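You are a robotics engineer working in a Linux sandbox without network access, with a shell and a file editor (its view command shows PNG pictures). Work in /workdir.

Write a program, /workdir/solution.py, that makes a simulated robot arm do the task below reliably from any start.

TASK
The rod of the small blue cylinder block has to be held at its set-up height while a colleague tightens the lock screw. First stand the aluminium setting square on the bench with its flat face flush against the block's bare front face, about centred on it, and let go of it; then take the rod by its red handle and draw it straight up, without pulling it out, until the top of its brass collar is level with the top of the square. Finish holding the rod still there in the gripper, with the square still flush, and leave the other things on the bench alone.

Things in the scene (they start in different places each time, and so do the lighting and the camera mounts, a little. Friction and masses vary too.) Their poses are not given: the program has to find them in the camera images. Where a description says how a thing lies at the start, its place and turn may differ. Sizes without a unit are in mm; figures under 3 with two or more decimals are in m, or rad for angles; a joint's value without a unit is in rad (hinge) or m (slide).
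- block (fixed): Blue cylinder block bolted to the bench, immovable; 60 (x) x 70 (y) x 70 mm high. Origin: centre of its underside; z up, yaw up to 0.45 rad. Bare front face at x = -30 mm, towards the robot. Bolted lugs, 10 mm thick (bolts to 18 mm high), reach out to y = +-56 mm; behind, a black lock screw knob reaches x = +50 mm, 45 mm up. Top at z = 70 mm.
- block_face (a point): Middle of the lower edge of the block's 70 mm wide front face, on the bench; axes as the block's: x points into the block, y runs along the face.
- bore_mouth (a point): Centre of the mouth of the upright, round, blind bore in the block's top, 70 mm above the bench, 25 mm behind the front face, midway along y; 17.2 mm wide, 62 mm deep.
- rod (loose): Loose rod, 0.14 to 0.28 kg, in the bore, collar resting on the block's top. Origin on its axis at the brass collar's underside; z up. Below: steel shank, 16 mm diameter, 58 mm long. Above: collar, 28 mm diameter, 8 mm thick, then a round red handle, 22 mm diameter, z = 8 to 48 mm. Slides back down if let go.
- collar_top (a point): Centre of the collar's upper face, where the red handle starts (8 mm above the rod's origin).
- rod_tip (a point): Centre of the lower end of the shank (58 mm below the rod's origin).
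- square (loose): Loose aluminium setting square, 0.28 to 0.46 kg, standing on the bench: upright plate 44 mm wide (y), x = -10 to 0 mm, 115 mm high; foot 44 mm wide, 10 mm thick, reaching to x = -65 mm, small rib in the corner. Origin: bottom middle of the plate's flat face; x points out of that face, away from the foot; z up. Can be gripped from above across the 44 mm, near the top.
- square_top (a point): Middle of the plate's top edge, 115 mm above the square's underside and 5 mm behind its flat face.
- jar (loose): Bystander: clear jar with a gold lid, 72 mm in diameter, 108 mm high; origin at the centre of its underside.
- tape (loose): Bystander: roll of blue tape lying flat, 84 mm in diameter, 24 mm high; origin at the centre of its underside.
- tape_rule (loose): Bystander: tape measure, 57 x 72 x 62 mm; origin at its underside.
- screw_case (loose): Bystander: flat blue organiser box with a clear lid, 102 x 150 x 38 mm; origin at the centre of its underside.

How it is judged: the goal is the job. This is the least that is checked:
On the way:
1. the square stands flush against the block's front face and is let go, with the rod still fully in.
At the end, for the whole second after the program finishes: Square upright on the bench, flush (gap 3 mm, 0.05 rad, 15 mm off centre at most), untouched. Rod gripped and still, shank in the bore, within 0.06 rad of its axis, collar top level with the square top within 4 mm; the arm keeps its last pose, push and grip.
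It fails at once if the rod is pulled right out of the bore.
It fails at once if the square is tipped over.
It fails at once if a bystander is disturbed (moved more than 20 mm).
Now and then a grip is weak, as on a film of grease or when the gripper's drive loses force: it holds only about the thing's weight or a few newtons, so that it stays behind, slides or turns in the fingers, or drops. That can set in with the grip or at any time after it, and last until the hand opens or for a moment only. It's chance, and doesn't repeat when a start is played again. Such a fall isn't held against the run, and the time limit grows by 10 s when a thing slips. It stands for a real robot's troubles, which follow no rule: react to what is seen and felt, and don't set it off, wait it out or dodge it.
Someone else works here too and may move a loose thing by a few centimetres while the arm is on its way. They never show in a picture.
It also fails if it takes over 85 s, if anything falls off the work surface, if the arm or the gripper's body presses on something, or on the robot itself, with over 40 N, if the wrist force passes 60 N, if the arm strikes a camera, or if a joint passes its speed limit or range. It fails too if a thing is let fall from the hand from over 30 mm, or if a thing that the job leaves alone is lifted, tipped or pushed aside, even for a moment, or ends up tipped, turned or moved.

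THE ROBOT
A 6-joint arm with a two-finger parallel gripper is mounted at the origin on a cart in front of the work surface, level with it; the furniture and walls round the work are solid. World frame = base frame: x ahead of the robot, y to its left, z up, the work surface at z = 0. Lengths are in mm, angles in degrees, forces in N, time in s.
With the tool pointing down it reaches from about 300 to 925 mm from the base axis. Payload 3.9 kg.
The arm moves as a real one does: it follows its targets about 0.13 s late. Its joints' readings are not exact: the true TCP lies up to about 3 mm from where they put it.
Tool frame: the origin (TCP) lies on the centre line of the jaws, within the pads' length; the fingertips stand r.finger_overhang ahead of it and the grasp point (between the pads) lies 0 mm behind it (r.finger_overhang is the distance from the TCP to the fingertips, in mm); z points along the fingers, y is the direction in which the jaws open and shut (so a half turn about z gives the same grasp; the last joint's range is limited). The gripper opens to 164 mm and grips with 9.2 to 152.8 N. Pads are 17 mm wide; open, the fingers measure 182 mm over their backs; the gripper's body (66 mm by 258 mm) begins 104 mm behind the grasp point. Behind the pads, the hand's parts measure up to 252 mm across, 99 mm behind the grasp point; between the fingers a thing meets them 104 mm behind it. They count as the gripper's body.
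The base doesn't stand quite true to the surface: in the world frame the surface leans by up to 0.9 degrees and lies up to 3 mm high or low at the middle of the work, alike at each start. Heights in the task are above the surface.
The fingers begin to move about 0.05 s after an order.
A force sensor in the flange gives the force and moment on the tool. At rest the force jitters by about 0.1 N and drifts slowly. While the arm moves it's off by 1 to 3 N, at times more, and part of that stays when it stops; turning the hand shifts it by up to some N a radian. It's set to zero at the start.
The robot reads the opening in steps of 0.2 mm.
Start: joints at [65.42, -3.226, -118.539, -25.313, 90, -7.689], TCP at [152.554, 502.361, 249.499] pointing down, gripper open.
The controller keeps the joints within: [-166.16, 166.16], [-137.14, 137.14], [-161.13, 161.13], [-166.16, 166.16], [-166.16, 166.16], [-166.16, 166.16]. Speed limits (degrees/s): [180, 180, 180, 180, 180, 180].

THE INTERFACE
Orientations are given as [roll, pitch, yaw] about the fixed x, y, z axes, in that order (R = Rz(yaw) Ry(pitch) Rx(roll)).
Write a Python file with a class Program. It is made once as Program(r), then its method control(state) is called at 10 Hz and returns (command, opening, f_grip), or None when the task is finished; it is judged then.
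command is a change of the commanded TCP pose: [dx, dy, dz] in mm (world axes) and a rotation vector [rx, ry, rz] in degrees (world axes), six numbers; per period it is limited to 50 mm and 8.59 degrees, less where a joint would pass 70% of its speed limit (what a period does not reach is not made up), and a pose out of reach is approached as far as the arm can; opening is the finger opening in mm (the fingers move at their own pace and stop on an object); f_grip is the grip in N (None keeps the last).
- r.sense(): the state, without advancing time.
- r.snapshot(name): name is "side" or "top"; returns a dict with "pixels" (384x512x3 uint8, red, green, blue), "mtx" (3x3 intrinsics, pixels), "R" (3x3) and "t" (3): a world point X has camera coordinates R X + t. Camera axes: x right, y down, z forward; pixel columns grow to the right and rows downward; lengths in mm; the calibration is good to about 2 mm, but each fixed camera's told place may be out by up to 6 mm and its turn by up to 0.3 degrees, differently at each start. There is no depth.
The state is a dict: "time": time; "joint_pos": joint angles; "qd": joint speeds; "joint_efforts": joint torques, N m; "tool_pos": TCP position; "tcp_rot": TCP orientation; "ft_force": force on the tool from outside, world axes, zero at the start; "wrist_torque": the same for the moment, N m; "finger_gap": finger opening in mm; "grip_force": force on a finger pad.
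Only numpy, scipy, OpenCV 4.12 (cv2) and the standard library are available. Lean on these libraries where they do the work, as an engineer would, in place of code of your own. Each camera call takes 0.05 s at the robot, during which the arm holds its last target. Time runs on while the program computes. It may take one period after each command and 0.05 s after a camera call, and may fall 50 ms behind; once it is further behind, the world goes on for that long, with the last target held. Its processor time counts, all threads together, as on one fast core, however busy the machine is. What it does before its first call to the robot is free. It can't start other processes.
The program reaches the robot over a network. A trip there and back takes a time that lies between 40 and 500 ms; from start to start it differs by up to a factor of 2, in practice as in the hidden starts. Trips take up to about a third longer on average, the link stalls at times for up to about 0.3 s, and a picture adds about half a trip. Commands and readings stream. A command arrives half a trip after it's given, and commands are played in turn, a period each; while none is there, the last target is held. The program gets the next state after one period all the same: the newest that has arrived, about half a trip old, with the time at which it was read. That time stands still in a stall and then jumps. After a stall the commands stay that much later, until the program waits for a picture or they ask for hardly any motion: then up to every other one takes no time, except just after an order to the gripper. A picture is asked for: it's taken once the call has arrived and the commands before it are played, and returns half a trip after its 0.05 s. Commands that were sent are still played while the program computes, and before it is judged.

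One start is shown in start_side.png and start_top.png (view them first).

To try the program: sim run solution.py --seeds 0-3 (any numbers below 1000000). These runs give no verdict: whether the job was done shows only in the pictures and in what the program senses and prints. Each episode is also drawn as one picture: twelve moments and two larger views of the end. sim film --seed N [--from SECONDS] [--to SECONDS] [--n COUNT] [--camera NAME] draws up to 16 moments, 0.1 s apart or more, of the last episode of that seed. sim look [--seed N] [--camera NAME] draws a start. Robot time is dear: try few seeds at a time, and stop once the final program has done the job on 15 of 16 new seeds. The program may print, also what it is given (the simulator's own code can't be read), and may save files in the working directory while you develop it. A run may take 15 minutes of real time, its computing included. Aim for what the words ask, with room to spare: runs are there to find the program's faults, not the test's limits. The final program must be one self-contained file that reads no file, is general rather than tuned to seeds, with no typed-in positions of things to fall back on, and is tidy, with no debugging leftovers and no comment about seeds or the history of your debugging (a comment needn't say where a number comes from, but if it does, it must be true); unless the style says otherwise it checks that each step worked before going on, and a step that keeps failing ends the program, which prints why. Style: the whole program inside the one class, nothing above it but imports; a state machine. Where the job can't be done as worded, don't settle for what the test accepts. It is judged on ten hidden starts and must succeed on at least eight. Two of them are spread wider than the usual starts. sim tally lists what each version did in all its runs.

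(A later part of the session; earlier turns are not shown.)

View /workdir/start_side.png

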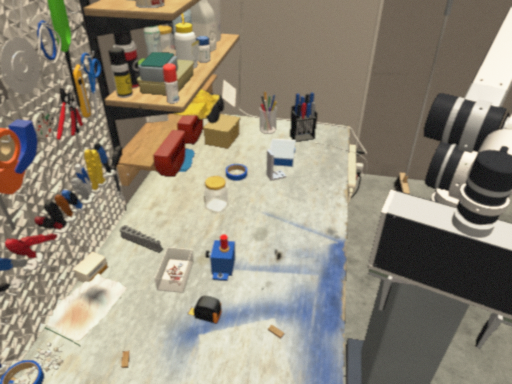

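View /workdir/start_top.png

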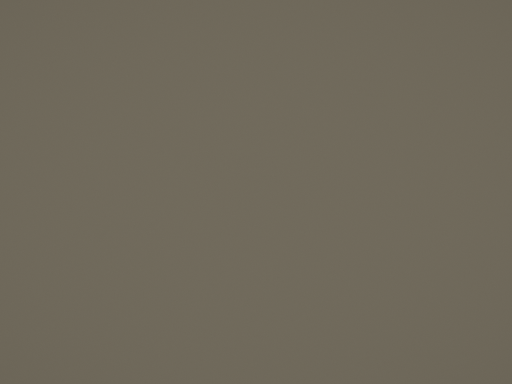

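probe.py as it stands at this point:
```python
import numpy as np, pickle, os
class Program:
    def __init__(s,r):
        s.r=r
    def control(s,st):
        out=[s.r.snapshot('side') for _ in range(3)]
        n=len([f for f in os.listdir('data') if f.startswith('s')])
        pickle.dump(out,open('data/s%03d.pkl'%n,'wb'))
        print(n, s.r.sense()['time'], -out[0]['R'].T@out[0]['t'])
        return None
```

```bash
cd /workdir; cat > solution.py <<'E'
import cv2
import numpy as np
from scipy import ndimage
from scipy.optimize import approx_fprime, least_squares
from scipy.spatial import KDTree
from scipy.spatial.transform import Rotation


class Program:
    """Stands the setting square against the block, then holds the rod at its height.

    A state machine: each state is a generator that yields one command per period and
    returns the name of the next state. Only the side camera is used, as the top one
    shows nothing. Units are mm, degrees, N and s; a pose on the bench is (x, y, yaw).
    """

    # The cell
    BENCH = (0.0005, 0.005, 0.9)       # z = a x + b y + c, measured by touch
    PANEL = (32.4, 121.2, 119.9, 243)  # black side of the gripper: x, half width, z from, z to
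    SEARCH = ((330, 730), (-400, 400))  # the part of the bench where work is looked for
    GAMMA, BLUR = 2.2, 0.85            # the camera's response, and its blur in pixels

    # The things
    SQUARE_HEIGHT, SQUARE_WIDTH, PLATE_MIDDLE = 115, 44, -5
    FOOT_MIDDLE, FOOT_RADIUS = -32.5, 40
    FACE_X, BORE_X, COLLAR_TOP, HANDLE_WIDTH = -30, -5, 78, 22
    DRAW = SQUARE_HEIGHT - COLLAR_TOP

    # The handling; heights are the TCP's above the bench
    LOOK_HEIGHT, HOVER_HEIGHT, SQUARE_GRIP_HEIGHT, ROD_GRIP_HEIGHT = 180, 145, 92, 106
    LOW_LIFT, HIGH_LIFT = 6, 135       # the square's underside while it is carried
    STAND_OFF = 20                     # from the block's face, at the end of the carry
    SQUARE_FORCE, ROD_FORCE, LIGHT_FORCE = 90, 60, 10
    MAX_TRIES = 4

    def __init__(self, r):
        cv2.setNumThreads(1)
        self.r = r
        self.build_models()
        self.states = {
            "survey": self.survey,
            "calibrate": self.calibrate,
            "approach_square": self.approach_square,
            "grip_square": self.grip_square,
            "carry_square": self.carry_square,
            "seat_square": self.seat_square,
            "release_square": self.release_square,
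            "check_square": self.check_square,
            "grip_rod": self.grip_rod,
            "draw_rod": self.draw_rod,
            "check_rod": self.check_rod,
            "return_rod": self.return_rod,
        }
        self.tries = {}
        self.seated = False
        self.now = r.sense()
        self.opening, self.force = 110.0, self.LIGHT_FORCE
        self.adopt_measured_pose()
        self.name, self.steps = "survey", self.survey()

    # ------------------------------------------------------------ state machine

    def control(self, state):
        self.now = state
        while True:
            try:
                return next(self.steps), self.opening, self.force
            except StopIteration as end:
                self.name = end.value
            if self.name == "done":
                self.say("done: the rod is held level with the square")
            if self.name in ("done", "failed"):
                return None
            self.steps = self.states[self.name]()

    def say(self, text):
        print(f"{self.now['time']:5.1f} s {self.name}: {text}")

    def retry(self, why, state):
        """Report a step that failed; go on with `state` unless the step keeps failing."""
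        self.tries[self.name] = self.tries.get(self.name, 0) + 1
        if self.tries[self.name] >= self.MAX_TRIES:
            self.say(f"giving up after {self.MAX_TRIES} tries: {why}")
            return "failed"
        self.say(why)
        return state

    def survey(self):
        """Find the block and the square while the arm is still clear of the bench."""
        yield from self.wait(1)
        shot = self.r.snapshot("side")
        self.mtx, self.cam_rot, self.cam_shift = shot["mtx"], shot["R"], shot["t"]
        self.first_image = self.linear(shot["pixels"])
        self.background = self.block = None
        self.block = self.find_block(self.first_image)
        if self.block is None:
            return self.retry("the block is not to be seen", "survey")
        self.square = self.find_square(self.first_image, *self.SEARCH)
        if self.square is None:
            return self.retry("the square is not to be seen", "survey")
        seen = self.silhouette(self.square_model, self.frame(self.square), 3)
        self.background = self.paint_out(self.first_image, seen)
        seen |= self.silhouette(self.block_model, self.frame(self.block), 3)
        self.clutter = self.find_clutter(shot["pixels"], seen)
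        return "calibrate"

    def calibrate(self):
        """Show the camera the gripper near the square, and correct the camera's pose by it."""
        x, y = np.clip(self.square[:2] + (0, 60), (470, -280), (560, 400))
        yield from self.move((x, y, self.LOOK_HEIGHT), 60 + 8 * self.tries.get(self.name, 0), 450)
        image = yield from self.look()
        pixels = [self.project(self.frame(pose)[1]) for pose in (self.block, self.square)]
        if not self.correct_camera(image):
            return self.retry("the gripper's panel is not to be seen", "calibrate")
        self.block[:2], self.square[:2] = (self.back_project(p)[:2] for p in pixels)
        self.block, _ = self.fit(self.first_image, self.block_model, self.frame, self.block)
        self.square = self.track_square(image, self.square)
        if self.square is None:
            return self.retry("lost sight of the square", "calibrate")
        self.say(f"block at {self.block.round(1)}, square at {self.square.round(1)}")
        return "approach_square"

    def approach_square(self):
        """Hover over the plate and make sure that it is still there."""
        self.opening = 90.0
        yield from self.move(self.over_plate(self.HOVER_HEIGHT), self.square[2], 250)
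        seen = self.track_square((yield from self.look()), self.square)
        if seen is None:
            return self.retry("lost sight of the square", "approach_square")
        shift, turn = self.difference(seen, self.square)
        self.square = seen
        if shift > 6 or turn > 6:
            return self.retry(f"the square has moved by {shift:.0f} mm", "approach_square")
        return "grip_square"

    def grip_square(self):
        """Take the plate across its width, lift it and check that its weight came along."""
        self.seated = False
        grip = self.over_plate(self.SQUARE_GRIP_HEIGHT)
        yield from self.move(grip, self.square[2], 110)
        self.opening = self.SQUARE_WIDTH + 12.0
        yield from self.settle()
        self.unloaded, _ = yield from self.mean_load()
        yield from self.close(self.LIGHT_FORCE)
        self.force = self.SQUARE_FORCE
        yield from self.wait(3)
        self.rest_height = self.SQUARE_GRIP_HEIGHT
        if abs(self.now["finger_gap"] - self.SQUARE_WIDTH) > 3:
            return self.retry("the fingers missed the plate", "release_square")
        yield from self.move(grip + (0, 0, self.LOW_LIFT), self.yaw, 20)
        yield from self.settle()
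        self.weight = (self.unloaded - (yield from self.mean_load())[0])[2]
        self.say(f"weight {self.weight:.1f} N, gap {self.now['finger_gap']:.1f}")
        if self.weight < 2.0:
            return self.retry("the square stayed behind", "release_square")
        return "carry_square"

    def carry_square(self):
        """Bring the square before the face, just above the bench so that a slip can't topple it."""
        goal = self.before_face(self.STAND_OFF)
        route = self.plan_route(self.square, goal)
        if route is None:
            self.say("no free way along the bench, carrying high")
            legs = [(self.square, self.HIGH_LIFT), (goal, self.HIGH_LIFT), (goal, self.LOW_LIFT)]
        else:
            legs = [(pose, self.LOW_LIFT) for pose in route]
        for pose, lift in legs:
            target = self.point(pose, self.PLATE_MIDDLE, self.SQUARE_GRIP_HEIGHT + lift)
            if not (yield from self.move(target, pose[2], 110, 40, self.slip_watch())):
                return self.retry("the square is slipping", "release_square")
        image = yield from self.look()
        (self.plate_shift, sag, pitch), quality = self.fit_square(image, self.held_frame, (0, 0, 0))
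        self.say(f"in hand {self.plate_shift:.1f} {sag:.1f} {pitch:.1f} q {quality:.2f}")
        if quality < 0.4 or abs(self.plate_shift) > 5 or abs(sag) > 3.5 or abs(pitch) > 2.5:
            return self.retry("the square has shifted in the fingers", "release_square")
        return "seat_square"

    def seat_square(self):
        """Feel for the face, then hinge the plate about the edge that touched until it lies flat."""
        start = self.point(self.before_face(2.5 + self.plate_shift), self.PLATE_MIDDLE,
                           self.SQUARE_GRIP_HEIGHT + 2.5)
        yield from self.move(start, self.block[2], 40)
        yield from self.settle()
        self.zero = yield from self.mean_load()
        ahead = self.frame(self.block)[0][:, 0]
        if not (yield from self.feel(ahead, 5.5, 0.6, 3.0)):
            return self.retry("the plate did not meet the face", "release_square")
        self.say(f"touch after {(self.now['tool_pos'] - start) @ ahead:.2f}")
        yield from self.wait(4)
        side = np.sign(self.contact_offset(ahead))
        edge = self.pos + np.cross((0, 0, 1), ahead) * side * self.SQUARE_WIDTH / 2
        while side * self.contact_offset(ahead) > 10:
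            if abs(self.yaw - self.block[2]) > 6:
                return self.retry("the plate does not come flat", "release_square")
            turn = Rotation.from_euler("z", side * 0.15, degrees=True)
            yield self.aim(edge + turn.apply(self.pos - edge), self.yaw + side * 0.15)
        self.say(f"hinged {self.now['tcp_rot'][2] - self.block[2]:.2f}")
        yield self.aim(self.now["tool_pos"] - 0.2 * ahead, self.now["tcp_rot"][2])
        yield from self.wait(4)
        self.seated = True
        return "release_square"

    def release_square(self):
        """Stand the square on the bench, wherever it is, let go and rise clear of it."""
        self.square = self.pose_under_hand()
        if self.now["finger_gap"] > self.SQUARE_WIDTH - 3:
            above = self.pos[2] - self.bench(self.pos) - self.SQUARE_GRIP_HEIGHT
            if above > self.LOW_LIFT + 2:
                self.force = self.LIGHT_FORCE
                yield from self.move(self.pos - (0, 0, above - self.LOW_LIFT), self.yaw, 80)
                yield from self.wait(4)
                above = self.LOW_LIFT
            self.zero = yield from self.mean_load()
            yield from self.feel(np.array([0, 0, -1.0]), above + 1, 0.7, 2.5)
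            self.say(f"down at {self.now['tool_pos'][2] - self.bench(self.pos) - self.SQUARE_GRIP_HEIGHT:.2f}")
            yield self.aim(np.r_[self.pos[:2], self.now["tool_pos"][2]], self.yaw)
            yield from self.wait(2)
        yield from self.open(self.SQUARE_WIDTH + 20)
        height = max(self.pos[2], self.bench(self.pos) + self.HOVER_HEIGHT)
        yield from self.move(np.r_[self.pos[:2], height], self.yaw, 120)
        return "check_square" if self.seated else "approach_square"

    def check_square(self):
        """From above the rod, check that the square stands flush."""
        yield from self.move(self.point(self.block, self.BORE_X, self.HOVER_HEIGHT), self.block[2], 100)
        fault = self.square_fault((yield from self.look()))
        return self.retry(fault, "approach_square") if fault else "grip_rod"

    def grip_rod(self):
        """Close lightly on the handle, centre the hand on it by feel, then grip."""
        self.opening = self.HANDLE_WIDTH + 24.0
        grip = self.point(self.block, self.BORE_X, self.ROD_GRIP_HEIGHT)
        yield from self.move(grip, self.block[2], 90)
        self.opening = self.HANDLE_WIDTH + 12.0
        yield from self.settle()
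        self.zero = yield from self.mean_load()
        yield from self.close(self.LIGHT_FORCE)
        across = self.frame(self.block)[0][:, 1]
        for _ in range(6):
            push = ((yield from self.mean_load())[0] - self.zero[0]) @ across
            slack = max(self.now["finger_gap"] - self.HANDLE_WIDTH, 0) / 2
            self.say(f"push {push:.1f} gap {self.now['finger_gap']:.1f} off {(self.pos - grip) @ across:.2f}")
            if abs(push) < 2 and abs(self.now["finger_gap"] - self.HANDLE_WIDTH) < 1:
                self.force = self.ROD_FORCE
                yield from self.wait(3)
                return "draw_rod"
            step = np.sign(push) * min(slack, 4) + np.clip(0.06 * push, -0.7, 0.7)
            yield from self.move(self.pos + step * across, self.yaw, 20)
            yield from self.wait(5)
        self.rod_rest = self.pos
        return self.retry("the fingers do not sit on the handle", "return_rod")

    def draw_rod(self):
        """Draw the rod up along the bore by the known difference in height."""
        self.rod_rest = self.pos
        axis = np.array([-self.BENCH[0], -self.BENCH[1], 1])

        def jammed():
            return np.linalg.norm(self.now["ft_force"] - self.zero[0]) > 15

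        if not (yield from self.move(self.pos + self.DRAW * axis, self.yaw, 40, watch=jammed)):
            return self.retry("the rod binds in the bore", "return_rod")
        return "check_rod"

    def check_rod(self):
        """Check in two pictures that the collar is level and at rest, and the square flush."""
        image = yield from self.look()
        before = self.collar_height(image)
        fault = self.square_fault(image)
        if fault:
            self.seated = False
            return self.retry(fault, "return_rod")
        yield from self.wait(4)
        after = self.collar_height(self.linear(self.r.snapshot("side")["pixels"]))
        self.say(f"collar top seen at {before:.1f} and {after:.1f} mm")
        held = (abs(self.now["finger_gap"] - self.HANDLE_WIDTH) < 1.5
                and self.now["grip_force"] > self.ROD_FORCE / 2)
        if not held or abs(after - self.SQUARE_HEIGHT) > 2 or before - after > 0.8:
            return self.retry("the rod has slipped", "return_rod")
        return "done"

    def return_rod(self):
        """Let the rod down under a light grip, which yields if it has slipped, and let go."""
        self.force = self.LIGHT_FORCE
        if self.now["finger_gap"] > self.HANDLE_WIDTH - 3:
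            yield from self.wait(2)
            yield from self.move(self.rod_rest + (0, 0, 1), self.yaw, 40)
        yield from self.open(self.HANDLE_WIDTH + 24)
        if self.seated:
            return "grip_rod"
        yield from self.move(self.point(self.block, self.BORE_X, self.HOVER_HEIGHT), self.yaw, 100)
        return "approach_square"

    # ------------------------------------------------------------ motion and touch

    def adopt_measured_pose(self):
        """Take the measured pose for the commanded one; right when the arm rests freely."""
        self.pos = np.array(self.now["tool_pos"], float)
        self.rot = Rotation.from_euler("xyz", self.now["tcp_rot"], degrees=True)
        self.yaw = self.now["tcp_rot"][2]

    def aim(self, pos, yaw):
        """The command that sets the target to `pos`, pointing down with the given yaw."""
        rot = Rotation.from_euler("xyz", (180, 0, yaw), degrees=True)
        command = np.r_[pos - self.pos, (rot * self.rot.inv()).as_rotvec(degrees=True)]
        self.pos, self.rot, self.yaw = np.array(pos, float), rot, yaw
        return command

    def wait(self, periods):
        for _ in range(periods):
            yield np.zeros(6)

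    def move(self, pos, yaw, speed, turn_speed=75, watch=None):
        """Move straight with an easy start and stop. False if `watch` stopped the move."""
        start, start_yaw = self.pos, self.yaw
        way, turn = np.asarray(pos) - start, yaw - start_yaw
        cruise = max(np.linalg.norm(way) / speed, abs(turn) / turn_speed) * 10
        ramp = int(np.clip(np.ceil(cruise), 2, 6))
        pace = np.convolve(np.ones(max(int(np.ceil(cruise)), 1)), np.ones(ramp))
        for share in np.cumsum(pace) / pace.sum():
            if watch and watch():
                return False
            yield self.aim(start + share * way, start_yaw + share * turn)
        return True

    def settle(self):
        """Wait until the arm has come to rest at its target, with nothing in its way."""
        still, last = 0, self.now
        for waited in range(25):
            yield np.zeros(6)
            if self.now["time"] > last["time"]:
                moved = np.linalg.norm(self.now["tool_pos"] - last["tool_pos"])
                there = np.linalg.norm(self.now["tool_pos"] - self.pos) < 1 or waited > 12
                calm = moved < 0.2 and abs(self.now["tcp_rot"][2] - last["tcp_rot"][2]) < 0.1
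                still, last = (still + 1 if there and calm else 0), self.now
                if still:
                    break

    def mean_load(self):
        """Force and moment, averaged over three periods."""
        loads = []
        for _ in range(3):
            yield np.zeros(6)
            loads.append((self.now["ft_force"], self.now["wrist_torque"]))
        return np.mean(loads, axis=0)

    def feel(self, way, reach, lead, limit):
        """Creep along `way` until `limit` N push back. False if `reach` is used up first.

        The target never runs more than `lead` ahead of the measured position, which bounds
        the contact force however late the readings are.
        """
        start, origin = self.pos, self.now["tool_pos"]
        for _ in range(int(20 + 10 * reach / lead)):
            if (self.zero[0] - self.now["ft_force"]) @ way > limit:
                return True
            gone = (self.now["tool_pos"] - origin) @ way
            if gone > reach:
                break
            step = np.clip(gone + lead - (self.pos - start) @ way, 0, lead / 2)
            yield self.aim(self.pos + step * way, self.yaw)
        return False

    def contact_offset(self, ahead):
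        """How far to the left of the tool's axis the face pushes on the plate."""
        push = (self.zero[0] - self.now["ft_force"]) @ ahead
        return 1000 * (self.now["wrist_torque"] - self.zero[1])[2] / max(push, 2)

    def close(self, force):
        """Close the fingers and wait until they have stopped on something, or on each other."""
        self.opening, self.force = 0.0, force
        for _ in range(20):
            last = self.now
            yield np.zeros(6)
            stopped = self.now["time"] > last["time"] and last["finger_gap"] - self.now["finger_gap"] < 0.3
            if stopped and (self.now["grip_force"] > 2 or self.now["finger_gap"] < 2):
                break

    def open(self, width):
        self.opening = float(width)
        for _ in range(20):
            yield np.zeros(6)
            if self.now["finger_gap"] > width - 12:
                break

    def slip_watch(self):
        """A test, to be called each period, for the square's weight leaving the fingers."""
        recent = []

        def slipping():
            recent.append((self.unloaded - self.now["ft_force"])[2])
            return (self.now["finger_gap"] < self.SQUARE_WIDTH - 3
                    or self.now["grip_force"] < self.SQUARE_FORCE / 3
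                    or len(recent) > 1 and max(recent[-2:]) < self.weight - 2.0)

        return slipping

    # ------------------------------------------------------------ places and routes

    def bench(self, xy):
        return self.BENCH[0] * xy[0] + self.BENCH[1] * xy[1] + self.BENCH[2]

    def frame(self, pose):
        """Rotation and origin of a thing that stands on the bench."""
        tilt = Rotation.from_rotvec((self.BENCH[1], -self.BENCH[0], 0))
        rot = tilt * Rotation.from_euler("z", pose[2], degrees=True)
        return rot.as_matrix(), np.array([pose[0], pose[1], self.bench(pose)])

    def held_frame(self, slip):
        """The same for the square in the fingers, slipped by (forward, up, pitch)."""
        rot = Rotation.from_euler("yz", (slip[2], self.now["tcp_rot"][2]), degrees=True).as_matrix()
        offset = (slip[0] - self.PLATE_MIDDLE, 0, slip[1] - self.SQUARE_GRIP_HEIGHT)
        return rot, self.now["tool_pos"] + rot @ offset

    def point(self, pose, x, z):
        rot, origin = self.frame(pose)
        return origin + rot @ (x, 0, z)

    def over_plate(self, height):
        return self.point(self.square, self.PLATE_MIDDLE, height)

    def before_face(self, gap):
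        """The square's pose when it stands `gap` before the middle of the block's face."""
        return np.r_[self.point(self.block, self.FACE_X - gap, 0)[:2], self.block[2]]

    def pose_under_hand(self):
        return np.r_[self.point((*self.pos[:2], self.yaw), -self.PLATE_MIDDLE, 0)[:2], self.yaw]

    @staticmethod
    def difference(a, b):
        return np.hypot(*(a - b)[:2]), abs(a[2] - b[2])

    def plan_route(self, start, goal):
        """The shortest free way along the bench with at most one bend, as poses; or None."""
        rot, origin = self.frame(self.block)
        grid = np.mgrid[-30:51:5, -56:57:4].reshape(2, -1).T
        base = grid[(np.abs(grid[:, 1]) <= 36) | (np.abs(grid[:, 0]) <= 25)] @ rot[:2, :2].T + origin[:2]
        clutter = self.back_project(self.clutter[:, :2], self.clutter[:, 2])[:, :2]
        a, b = (self.point(pose, self.FOOT_MIDDLE, 0)[:2] for pose in (start, goal))
        bends = np.vstack([(a + b) / 2, np.mgrid[330:730:20, -400:400:20].reshape(2, -1).T])
        share = np.linspace(0, 1, 30)[:, None, None]
        ways = np.vstack([a + share * (bends - a), bends + share * (b - bends)])
        from_ends = np.minimum(*(np.linalg.norm(ways - end, axis=2) for end in (a, b)))
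        free = np.hypot(*bends.T) > 330
        for points, margin in ((base, 25), (clutter, 20)):
            tree = KDTree(points)
            # Where an end lies closer to something than the margin, the way must lead off from it.
            needed = np.minimum(self.FOOT_RADIUS + margin, tree.query([a, b])[0].min() - 1 + from_ends / 3)
            free &= (tree.query(ways, distance_upper_bound=100)[0] >= needed).all(axis=0)
        if not free.any():
            return None
        first, second = (np.linalg.norm(bends - end, axis=1) for end in (a, b))
        best = np.argmin(np.where(free, first + second, np.inf))
        if free[0]:
            return [goal]
        yaw = start[2] + (goal[2] - start[2]) * first[best] / (first + second)[best]
        return [np.r_[self.point((*bends[best], yaw), -self.FOOT_MIDDLE, 0)[:2], yaw], goal]

    # ------------------------------------------------------------ camera

    def look(self):
        yield from self.settle()
        return self.linear(self.r.snapshot("side")["pixels"])

    def linear(self, pixels):
        return (pixels.astype(np.float32) / 255) ** self.GAMMA

    def eye(self):
        return -self.cam_rot.T @ self.cam_shift

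    def project(self, points):
        rays = (points @ self.cam_rot.T + self.cam_shift) @ self.mtx.T
        return rays[..., :2] / rays[..., 2:]

    def back_project(self, pixels, height=0):
        """The points seen at `pixels` that lie `height` above the bench."""
        rays = np.insert(np.asarray(pixels, float), 2, 1, axis=-1) @ np.linalg.inv(self.mtx).T @ self.cam_rot
        eye = self.eye()
        reach = (self.bench(eye) + height - eye[2]) / (rays @ (-self.BENCH[0], -self.BENCH[1], 1))
        return eye + rays * np.expand_dims(reach, -1)

    def tool_frame(self):
        rot = Rotation.from_euler("xyz", self.now["tcp_rot"], degrees=True)
        return rot.as_matrix(), self.now["tool_pos"]

    def correct_camera(self, image):
        """Fit the camera's pose to the edges of the gripper's black panel."""
        rot, origin = self.tool_frame()
        x, y, low, high = self.PANEL
        x *= np.sign((self.eye() - origin) @ rot[:, 0])
        panel = np.array([(x, -y, -low), (x, y, -low), (x, y, -high), (x, -y, -high)]) @ rot.T + origin
        corners, grey = self.project(panel), image.mean(axis=2)
        across = np.arange(-9, 9, 0.1)
        edges, points = [], []
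        for i in range(4):
            a, b = corners[i - 1], corners[i]
            out = np.array([b[1] - a[1], a[0] - b[0]]) / np.linalg.norm(b - a)
            out *= np.sign(out @ (a - corners.mean(axis=0)))
            lines = np.linspace(a, b, 20)[4:-4, None] + across[:, None] * out
            for line, level in zip(lines, ndimage.map_coordinates(grey, lines.T[::-1]).T):
                rise = np.argmax(level > 1.5 * level[:15].mean() + 0.015)
                if rise:
                    edges.append(i)
                    points.append(line[rise + np.gradient(level)[rise:rise + 25].argmax()])
        if len(points) < 36:
            return False
        edges, points = np.array(edges), np.array(points)
        told = self.cam_rot, self.cam_shift

        def misfit(change):
            turn = Rotation.from_rotvec(change[:3], degrees=True).as_matrix()
            self.cam_rot, self.cam_shift = turn @ told[0], turn @ told[1] + change[3:]
            ends = self.project(panel)
            along, off = ends[edges] - ends[edges - 1], points - ends[edges]
            return (along[:, 0] * off[:, 1] - along[:, 1] * off[:, 0]) / np.hypot(*along.T)

        spread = np.array([0.2, 0.2, 0.2, 4, 4, 4])
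        change = least_squares(lambda c: np.r_[misfit(c), 0.3 * c / spread], np.zeros(6),
                               loss="soft_l1", f_scale=0.3, x_scale=spread).x
        self.say(f"camera {change.round(2)}")
        if np.percentile(np.abs(misfit(change)), 80) > 0.6:
            self.cam_rot, self.cam_shift = told
            return False
        return True

    # ------------------------------------------------------------ models of the things

    @staticmethod
    def prism(name, outline, span, axes=(0, 1, 2)):
        """The faces (shade, corners, normal) of a convex prism; like faces share a shade."""
        low, high = (np.insert(np.array(outline, float), 2, z, axis=1)[:, np.argsort(axes)] for z in span)
        sides = [np.array([low[i - 1], low[i], high[i], high[i - 1]]) for i in range(len(low))]
        faces = []
        for i, face in enumerate([low, high] + sides):
            normal = np.cross(face[1] - face[0], face[2] - face[1])
            normal *= np.sign(normal @ (face[0] - (low + high).mean(axis=0) / 2)) / np.linalg.norm(normal)
            curved = i > 1 and len(sides) > 4
            faces.append(((name, 0, 0, 0) if curved else (name, *np.round(normal)), face, normal))
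        return faces

    def box(self, name, x, y, z):
        return self.prism(name, [(x[0], y[0]), (x[1], y[0]), (x[1], y[1]), (x[0], y[1])], z)

    def cylinder(self, name, centre, radius, span, axes=(0, 1, 2)):
        angles = np.arange(12) * np.pi / 6
        return self.prism(name, radius * np.c_[np.cos(angles), np.sin(angles)] + centre, span, axes)

    def build_models(self):
        """A model gives its faces from back to front, for an eye in the thing's own frame."""
        foot = self.box("square", (-65, 0), (-22, 22), (0, 10))
        foot += [self.cylinder("hole", (-52, y), 3.7, (9, 10))[1] for y in (-11.5, 11.5)]
        plate = self.box("square", (-10, 0), (-22, 22), (10, 115))
        rib = self.prism("rib", [(-35.5, 10), (-40, 10), (-10, 40), (-10, 35.5)], (-3, 3), (0, 2, 1))
        self.square_model = lambda eye: foot + (rib + plate if eye[0] > -10 else plate + rib)

        far, near = (self.box("block", (-22, 22), (35 * k, 56 * k), (0, 10))
                     + self.cylinder("washer", (0, 46 * k), 8, (10, 12))
                     + self.cylinder("bolt", (0, 46 * k), 5, (12, 18)) for k in (-1, 1))
        body = self.box("block", (-30, 30), (-35, 35), (0, 70))
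        knob = (self.cylinder("screw", (0, 45), 4, (30, 42), (1, 2, 0))
                + self.cylinder("knob", (0, 45), 10, (42, 50), (1, 2, 0)))
        rod = self.cylinder("collar", (-5, 0), 14, (70, 78)) + self.cylinder("handle", (-5, 0), 11, (78, 118))
        self.block_model = lambda eye: far + (knob + body if eye[0] < 30 else body + knob) + near + rod

    def hand_model(self, _eye):
        half = self.now["finger_gap"] / 2
        faces = self.box("hand", (-34, 34), (-129, 129), (-260, -104))
        for k in (-1, 1):
            faces += self.box("hand", (-10, 10), (k * half, k * (half + 12)), (-104, self.r.finger_overhang))
            faces += self.box("hand", (-20, 20), (k * half, k * (half + 45)), (-104, -92))
        return faces

    def outlines(self, model, frame):
        """The faces turned to the camera, as (shade, polygon in the picture)."""
        rot, origin = frame
        eye = (self.eye() - origin) @ rot
        shades, faces = zip(*((s, f) for s, f, normal in model(eye) if normal @ (eye - f[0]) > 0))
        corners = self.project(np.vstack(faces) @ rot.T + origin)
        return list(zip(shades, np.split(corners, np.cumsum([len(f) for f in faces])[:-1])))

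    def silhouette(self, model, frame, margin):
        mask = np.zeros(self.first_image.shape[:2], np.uint8)
        for _, polygon in self.outlines(model, frame):
            cv2.fillConvexPoly(mask, np.round(polygon).astype(np.int32), 1)
        return cv2.dilate(mask, cv2.getStructuringElement(cv2.MORPH_ELLIPSE, (2 * margin + 1,) * 2)) > 0

    def window(self, outlines, margin):
        corners = np.vstack([polygon for _, polygon in outlines])
        size = np.array(self.first_image.shape[1::-1])
        low = np.clip(corners.min(axis=0) - margin, 0, size - 8).astype(int)
        high = np.clip(corners.max(axis=0) + margin + 2, low + 8, size).astype(int)
        return np.s_[low[1]:high[1], low[0]:high[0]]

    def coverage(self, outlines, window, fine=6):
        """Each shade's share of each pixel, blurred as the camera does; the background first."""
        rows, columns = window
        size = (columns.stop - columns.start, rows.stop - rows.start)
        canvas, shades = np.zeros((size[1] * fine, size[0] * fine), np.uint8), {None: 0}
        for shade, polygon in outlines:
            corners = (polygon - (columns.start, rows.start) + 0.5) * fine - 0.5
            cv2.fillConvexPoly(canvas, np.round(16 * corners).astype(np.int32),
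                               shades.setdefault(shade, len(shades)), shift=4)
        shares = np.dstack([cv2.resize((canvas == k).astype(np.float32), size, interpolation=cv2.INTER_AREA)
                            for k in range(len(shades))])
        return cv2.GaussianBlur(shares, (7, 7), self.BLUR), list(shades)

    # ------------------------------------------------------------ finding things

    def paint_out(self, image, mask):
        pixels = np.round(255 * image ** (1 / self.GAMMA)).astype(np.uint8)
        return self.linear(cv2.inpaint(pixels, mask.astype(np.uint8), 2, cv2.INPAINT_TELEA))

    def fit(self, image, model, place, guess, background=None, hidden=None, rounds=2):
        """Fit a drawing of `model` at `place(guess)` to the image, its shades left free.

        Returns the parameters, and the share of the thing's contrast that the drawing explains.
        """
        for _ in range(rounds):
            outlines = self.outlines(model, place(guess))
            window = self.window(outlines, 7)
            inside = self.coverage(outlines, window)[0][..., 0] < 0.93
            behind = self.paint_out(image[window], inside) if background is None else background[window]
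            used = ndimage.binary_dilation(inside, iterations=2)
            if hidden is not None:
                used &= ~hidden[window]
            if used.sum() < 100:
                return np.array(guess, float), 0.0
            seen, behind = image[window][used], behind[used]
            weight = (seen.mean(axis=1, keepdims=True) + 0.05) ** -0.5

            def misfit(params):
                shares = self.coverage(self.outlines(model, place(params)), window)[0][used]
                a, b = shares[:, 1:] * weight, (seen - shares[:, :1] * behind) * weight
                colours = np.linalg.solve(a.T @ a + 0.05 * np.eye(a.shape[1]), a.T @ b + 0.05 * seen.mean(axis=0))
                return (b - a @ colours).ravel()

            result = least_squares(misfit, guess, lambda p: approx_fprime(p, misfit, 0.7),
                                   loss="soft_l1", f_scale=0.04, max_nfev=7, ftol=2e-3)
            guess = result.x
        return guess, 1 - np.abs(result.fun).sum() / np.abs((seen - behind) * weight).sum()

    def find_block(self, image):
        """Look for a red handle over something blue, and fit the block there."""
        red, green, blue = cv2.split(image ** (1 / self.GAMMA))
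        redness = cv2.GaussianBlur((red - np.maximum(green, blue)) / (red + 0.08), (0, 0), 1.2)
        blueness = np.minimum((blue - red) / (blue + 0.08), 0.3)
        xs, ys = np.meshgrid(*(np.arange(low - 30, high + 30, 3.0) for low, high in self.SEARCH))

        def least(values, offsets):
            spots = (self.project(np.dstack([xs + x, ys + y, np.full_like(xs, z)])) for x, y, z in offsets)
            return np.min([cv2.remap(values, s.astype(np.float32), None, cv2.INTER_LINEAR) for s in spots], axis=0)

        score = (least(redness, [(-5, 0, 92), (-5, 0, 105), (-5, 0, 118)])
                 + least(blueness, [(-20, 25, 35), (15, 25, 35), (-5, 25, 55)]))
        x, y = xs.flat[score.argmax()], ys.flat[score.argmax()]
        fits = [self.fit(image, self.block_model, self.frame, (x, y, yaw), rounds=1) for yaw in (-16, 16)]
        pose, quality = max(fits, key=lambda f: f[1])
        return pose if quality > 0.6 else None

    @staticmethod
    def edge_field(brightness):
        """The gradient, with strong edges counting no more than clear ones."""
        gradient = np.dstack([cv2.Sobel(brightness, cv2.CV_32F, *d, scale=1 / 8) for d in ((1, 0), (0, 1))])
        return gradient / np.sqrt((gradient ** 2).sum(axis=2, keepdims=True) + 0.05 ** 2)

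    def square_candidates(self, image, x_range, y_range, hidden):
        """The likeliest poses (score, x, y, yaw), by matching the edges of drawn squares."""
        field = self.edge_field(np.log(image.mean(axis=2) + 0.01))
        field[hidden] = 0
        found = []
        for x in np.arange(x_range[0] + 50, x_range[1], 100):
            for y in np.arange(y_range[0] + 80, y_range[1], 160):
                centre = self.project(self.frame((x, y, 0))[1])
                corners = self.project(np.array([(x - 50, y + 80, 0), (x + 50, y + 80, 0)]))
                du, dv = np.abs(corners - centre).max(axis=0).astype(int) + 2
                for yaw in range(-96, 97, 12):
                    outlines = self.outlines(self.square_model, self.frame((x, y, yaw)))
                    rows, columns = window = self.window(outlines, 3)
                    shares, shades = self.coverage(outlines, window, 2)
                    top, left = max(rows.start - dv, 0), max(columns.start - du, 0)
                    area = field[top:rows.stop + dv, left:columns.stop + du]
                    # Upward faces are bright; an upright one may be lit as well, or be in shade.
                    for lit in (None, 1, 2):
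                        tones = [0] + [0.35 if s[0] != "hole" and (s[3] > 0 or lit and s[lit]) else -0.8
                                       for s in shades[1:]]
                        drawn = self.edge_field(shares @ np.float32(tones))
                        _, score, _, (u, v) = cv2.minMaxLoc(cv2.matchTemplate(area, drawn, cv2.TM_CCORR_NORMED))
                        origin = self.back_project(centre + (left + u - columns.start, top + v - rows.start))
                        found.append((score, origin[0], origin[1], yaw))
        best = []
        for candidate in np.array(sorted(found, reverse=True)[:100]):
            if all(np.hypot(*(candidate - other)[1:3]) > 25 for other in best):
                best.append(candidate)
        return best[:4]

    def find_square(self, image, x_range, y_range):
        hidden = self.silhouette(self.hand_model, self.tool_frame(), 2)
        fits = []
        for score, *pose in self.square_candidates(image, x_range, y_range, hidden):
            pose, quality = self.fit_square(image, self.frame, pose)
            fits.append((score + quality, quality, pose))
        self.say(f"cands {[(round(f[0] - f[1], 2), round(f[1], 2)) for f in fits]}")
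        _, quality, pose = max(fits, key=lambda f: f[0])
        return pose if quality > 0.5 else None

    def fit_square(self, image, place, guess):
        """Fit the square, leaving out what the hand and the block may hide of it."""
        hidden = self.silhouette(self.hand_model, self.tool_frame(), 2)
        rot, origin = block = self.frame(self.block)
        if max((p - origin) @ rot[:, 0] for p in (self.eye(), place(guess)[1] - 10 * rot[:, 0])) > self.FACE_X:
            hidden |= self.silhouette(self.block_model, block, 1)
        return self.fit(image, self.square_model, place, guess, self.background, hidden)

    def track_square(self, image, guess):
        """The square's pose, at `guess` or else somewhere around it; None if it is not seen."""
        pose, quality = self.fit_square(image, self.frame, guess)
        self.say(f"track {(pose - guess).round(1)} q {quality:.2f}")
        if quality > 0.6 and max(self.difference(pose, guess)) < 5:
            return pose
        return self.find_square(image, guess[0] + np.array([-100, 100]), guess[1] + np.array([-160, 160]))

    def square_fault(self, image):
        """What is wrong with the square's place at the block, if anything."""
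        pose = self.track_square(image, self.before_face(0))
        if pose is None:
            return "lost sight of the square"
        self.square = pose
        rot, origin = self.frame(self.before_face(0))
        gap, aside, _ = (origin - self.frame(pose)[1]) @ rot
        skew = pose[2] - self.block[2]
        where = f"gap {gap:.1f} mm, {aside:.1f} mm off centre, skew {skew:.1f} deg"
        if gap > 2.2 or abs(aside) > 10 or abs(skew) > 2.5:
            return "the square is not flush: " + where
        self.say("the square is flush: " + where)
        return None

    def collar_height(self, image):
        """Height of the collar's top above the bench, from the brass band on the rod's near side."""
        foot = self.point(self.block, self.BORE_X, 0)
        toward = (self.eye() - foot) * (1, 1, 0)
        toward /= np.linalg.norm(toward)
        heights = np.arange(60, 135, 0.1)
        axis = np.array([self.point(self.block, self.BORE_X, z) for z in heights[[0, -1]]])
        line = np.linspace(*axis, len(heights)) + 14 * toward
        spots = self.project(line + np.linspace(-4, 4, 5)[:, None, None] * np.cross(toward, (0, 0, 1)))
        white = np.median(self.background[self.window([(None, spots[2])], 40)], axis=(0, 1))
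        yellow = image[..., 1] / white[1] - image[..., 2] / white[2]
        profile = ndimage.map_coordinates(yellow, spots.T[::-1]).mean(axis=1)
        band = np.maximum(profile - profile.max() / 2, 0)
        return np.average(heights, weights=band) + 2.5 if band.any() else 0.0

    def find_clutter(self, pixels, known):
        """Rows (column, row, height) for the sharp outlines of other things on the bench."""
        scaled = 80 * np.log(cv2.GaussianBlur(pixels, (0, 0), 0.6) + 20.0) - 230
        edges = (cv2.Canny(scaled.astype(np.uint8), 25, 55, L2gradient=True) > 0) & ~known
        _, labels, stats, _ = cv2.connectedComponentsWithStats(edges.astype(np.uint8))
        edges &= np.maximum(stats[:, cv2.CC_STAT_WIDTH], stats[:, cv2.CC_STAT_HEIGHT])[labels] > 12
        # The clear jar shows mainly by its gold lid, which lies 108 mm above its footprint.
        lid = (cv2.inRange(cv2.cvtColor(pixels, cv2.COLOR_RGB2HSV), (15, 120, 130), (32, 255, 255)) > 0) & ~known
        lid = ndimage.binary_opening(lid, np.ones((5, 11)))
        return np.vstack([np.insert(np.argwhere(mask)[:, ::-1], 2, height, axis=1)
                          for mask, height in ((edges, 0), (lid, 108))])
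E
cat > off.py <<'E'
import pickle,time,numpy as np,cv2,sys,glob
from solution import Program
np.set_printoptions(precision=2,suppress=True,linewidth=200)
class R:
    finger_overhang=11
    def __init__(s,d): s.d=d
    def sense(s): return dict(time=0,tool_pos=np.array([152.4,502,249]),tcp_rot=np.array([180,0,73.1]),finger_gap=164)
    def snapshot(s,n): return s.d
def run(g):
    try:
        while True: next(g)
    except StopIteration as e: return e.value
if __name__=='__main__':
  T=[]
  for n in range(24):
    d=pickle.load(open('data/s%03d.pkl'%n,'rb')); p=Program(R(d[0])); t=time.time(); nx=run(p.survey()); t=time.time()-t
    if nx!='calibrate': continue
    b,q=p.fit(p.first_image,p.block_model,p.frame,p.block); t0=time.time(); route=p.plan_route(p.square,p.before_face(20))
    print(n,b,round(q,2),p.square,'%.2f %.2f'%(t,time.time()-t0),None if route is None else np.array(route).tolist().__len__(),'collar %.1f'%p.collar_height(p.first_image))
    im=cv2.resize(d[0]['pixels'][...,::-1],None,fx=1.5,fy=1.5)
    for u,v in p.project(p.back_project(p.clutter[:,:2],p.clutter[:,2])): cv2.circle(im,(int(u*1.5),int(v*1.5)),0,(0,0,255))
    if route: cv2.polylines(im,[(1.5*p.project(np.array([p.point(x,-32,0) for x in [p.square]+route]))).astype(np.int32)],False,(0,160,0),2)
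    T.append(im[165:520,225:545])
  while len(T)%6: T.append(0*T[0])
  cv2.imwrite('z.png',np.vstack([np.hstack(T[i:i+6]) for i in range(0,len(T),6)]))
E
OMP_NUM_THREADS=1 python3 off.py
```

View /workdir/z.png

```text
  0.0 s survey: cands [(np.float64(0.66), np.float64(0.83)), (np.float64(0.43), np.float64(0.66)), (np.float64(0.43), np.float64(0.42)), (np.float64(0.42), np.float64(0.52))]
0 [671.93 245.54 -25.93] 0.96 [ 562.06 -138.85   12.52] 1.81 0.04 None collar 81.0
  0.0 s survey: cands [(np.float64(0.66), np.float64(0.82)), (np.float64(0.48), np.float64(0.43)), (np.float64(0.42), np.float64(0.46)), (np.float64(0.39), np.float64(0.52))]
1 [ 524.89 -220.87   22.64] 0.97 [635.98 239.69   8.49] 2.28 0.04 None collar 81.5
  0.0 s survey: cands [(np.float64(0.56), np.float64(0.82)), (np.float64(0.5), np.float64(0.43)), (np.float64(0.48), np.float64(0.51)), (np.float64(0.44), np.float64(0.39))]
2 [574.6  231.8  -21.65] 0.96 [ 576.56 -132.97  -31.03] 1.81 0.05 None collar 80.2
  0.0 s survey: cands [(np.float64(0.66), np.float64(0.92)), (np.float64(0.49), 0.0), (np.float64(0.4), np.float64(0.38)), (np.float64(0.38), np.float64(0.86))]
3 [ 533.9  -237.12    3.89] 0.96 [561.03  75.54 -20.6 ] 1.81 0.04 2 collar 82.3
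  0.0 s survey: cands [(np.float64(0.78), np.float64(0.88)), (np.float64(0.48), np.float64(0.4)), (np.float64(0.42), np.float64(0.52)), (np.float64(0.42), np.float64(0.73))]
4 [609.39  91.67 -21.99] 0.96 [ 642.27 -159.48  -13.45] 2.21 0.05 2 collar 81.3
  0.0 s survey: cands [(np.float64(0.66), np.float64(0.91)), (np.float64(0.49), np.float64(0.43)), (np.float64(0.43), np.float64(0.44)), (np.float64(0.37), np.float64(0.4))]
5 [ 432.83 -245.03  -11.03] 0.96 [531.57 156.33 -21.34] 2.57 0.07 None collar 82.2
  0.0 s survey: cands [(np.float64(0.7), np.float64(0.75)), (np.float64(0.46), np.float64(0.5)), (np.float64(0.43), np.float64(0.54)), (np.float64(0.43), np.float64(0.49))]
6 [520.5  236.21  -7.37] 0.96 [ 567.07 -112.36   12.75] 2.52 0.06 None collar 81.5
  0.0 s survey: cands [(np.float64(0.67), np.float64(0.83)), (np.float64(0.39), np.float64(0.14)), (np.float64(0.39), np.float64(0.79)), (np.float64(0.39), np.float64(0.15))]
7 [586.13 -72.18 -14.25] 0.97 [629.97 129.24  11.84] 2.06 0.06 2 collar 81.6
  0.0 s survey: cands [(np.float64(0.74), np.float64(0.84)), (np.float64(0.46), np.float64(0.51)), (np.float64(0.43), np.float64(0.51)), (np.float64(0.4), np.float64(0.6))]
8 [443.66 313.88  14.04] 0.95 [ 554.19 -107.41   10.26] 2.46 0.04 None collar 82.7
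  0.0 s survey: cands [(np.float64(0.66), np.float64(0.84)), (np.float64(0.48), np.float64(0.42)), (np.float64(0.41), 0.0), (np.float64(0.4), np.float64(0.63))]
9 [508.12 -22.64  14.27] 0.96 [618.15  93.47  12.41] 2.14 0.07 None collar 81.3
  0.0 s survey: cands [(np.float64(0.67), np.float64(0.81)), (np.float64(0.45), np.float64(0.34)), (np.float64(0.41), np.float64(0.5)), (np.float64(0.41), np.float64(0.57))]
10 [555.   106.5  -17.91] 0.95 [ 472.59 -274.98    0.08] 2.54 0.07 2 collar 81.2
  0.0 s survey: cands [(np.float64(0.63), np.float64(0.78)), (np.float64(0.48), np.float64(0.4)), (np.float64(0.41), np.float64(0.51)), (np.float64(0.4), np.float64(0.56))]
11 [470.28 249.62 -25.07] 0.94 [ 479.21 -193.83  -27.82] 2.21 0.04 None collar 80.6
  0.0 s survey: cands [(np.float64(0.56), np.float64(0.9)), (np.float64(0.5), np.float64(0.45)), (np.float64(0.43), np.float64(0.23)), (np.float64(0.37), np.float64(0.56))]
12 [ 537.04 -201.74  -16.43] 0.98 [477.11 120.65 -23.61] 1.79 0.05 None collar 81.4
  0.0 s survey: cands [(np.float64(0.64), np.float64(0.88)), (np.float64(0.42), np.float64(0.65)), (np.float64(0.39), np.float64(0.05)), (np.float64(0.37), np.float64(0.55))]
13 [474.92 -97.71 -12.92] 0.97 [516.57 173.99 -45.75] 1.71 0.04 None collar 82.3
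  0.0 s survey: cands [(np.float64(0.67), np.float64(0.83)), (np.float64(0.45), np.float64(0.32)), (np.float64(0.41), 0.0), (np.float64(0.39), np.float64(0.84))]
14 [623.13 -89.54  18.39] 0.95 [571.12 203.33  12.8 ] 1.72 0.04 None collar 81.4
  0.0 s survey: cands [(np.float64(0.51), np.float64(0.48)), (np.float64(0.51), np.float64(0.81)), (np.float64(0.39), np.float64(0.35)), (np.float64(0.39), np.float64(0.54))]
15 [659.88 240.34 -23.96] 0.96 [ 615.27 -192.04    3.58] 1.66 0.04 None collar 82.2
  0.0 s survey: cands [(np.float64(0.61), np.float64(0.93)), (np.float64(0.43), np.float64(0.69)), (np.float64(0.42), np.float64(0.69)), (np.float64(0.4), np.float64(0.1))]
16 [640.59 -98.75  -7.96] 0.96 [487.75 272.1   51.88] 1.67 0.05 None collar 81.0
  0.0 s survey: cands [(np.float64(0.66), np.float64(0.8)), (np.float64(0.47), np.float64(0.44)), (np.float64(0.45), np.float64(0.55)), (np.float64(0.42), np.float64(0.38))]
17 [549.39 142.86  -7.39] 0.97 [ 529.06 -132.59   12.94] 2.30 0.05 2 collar 81.9
  0.0 s survey: cands [(np.float64(0.66), np.float64(0.87)), (np.float64(0.42), np.float64(0.56)), (np.float64(0.42), np.float64(0.6)), (np.float64(0.4), np.float64(0.51))]
18 [ 485.74 -215.58  -21.45] 0.96 [516.68 225.77  21.3 ] 1.73 0.04 2 collar 81.7
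  0.0 s survey: cands [(np.float64(0.66), np.float64(0.85)), (np.float64(0.46), np.float64(0.3)), (np.float64(0.44), np.float64(0.16)), (np.float64(0.44), np.float64(0.77))]
19 [500.62 -41.74 -22.58] 0.97 [643.59 215.73   7.76] 1.68 0.06 None collar 81.1
  0.0 s survey: cands [(np.float64(0.65), np.float64(0.91)), (np.float64(0.5), np.float64(0.47)), (np.float64(0.49), 0.0), (np.float64(0.46), 0.0)]
20 [ 443.96 -147.65    0.74] 0.97 [596.63 201.89  45.44] 1.64 0.06 None collar 81.3
  0.0 s survey: cands [(np.float64(0.68), np.float64(0.91)), (np.float64(0.45), np.float64(0.65)), (np.float64(0.43), np.float64(0.41)), (np.float64(0.42), np.float64(0.71))]
21 [515.27 205.46 -21.19] 0.96 [ 544.   -126.55  -38.2 ] 1.65 0.05 None collar 81.4
  0.0 s survey: cands [(np.float64(0.65), np.float64(0.82)), (np.float64(0.54), np.float64(0.76)), (np.float64(0.43), np.float64(0.43)), (np.float64(0.41), np.float64(0.55))]
22 [ 418.48 -172.45    7.56] 0.95 [638.96 179.34  23.97] 2.16 0.05 None collar 80.7
  0.0 s survey: cands [(np.float64(0.55), np.float64(0.74)), (np.float64(0.46), np.float64(0.35)), (np.float64(0.41), np.float64(0.33)), (np.float64(0.4), np.float64(0.25))]
23 [646.35 163.09 -20.06] 0.95 [ 476.44 -194.59  -25.42] 1.95 0.05 None collar 80.9
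```

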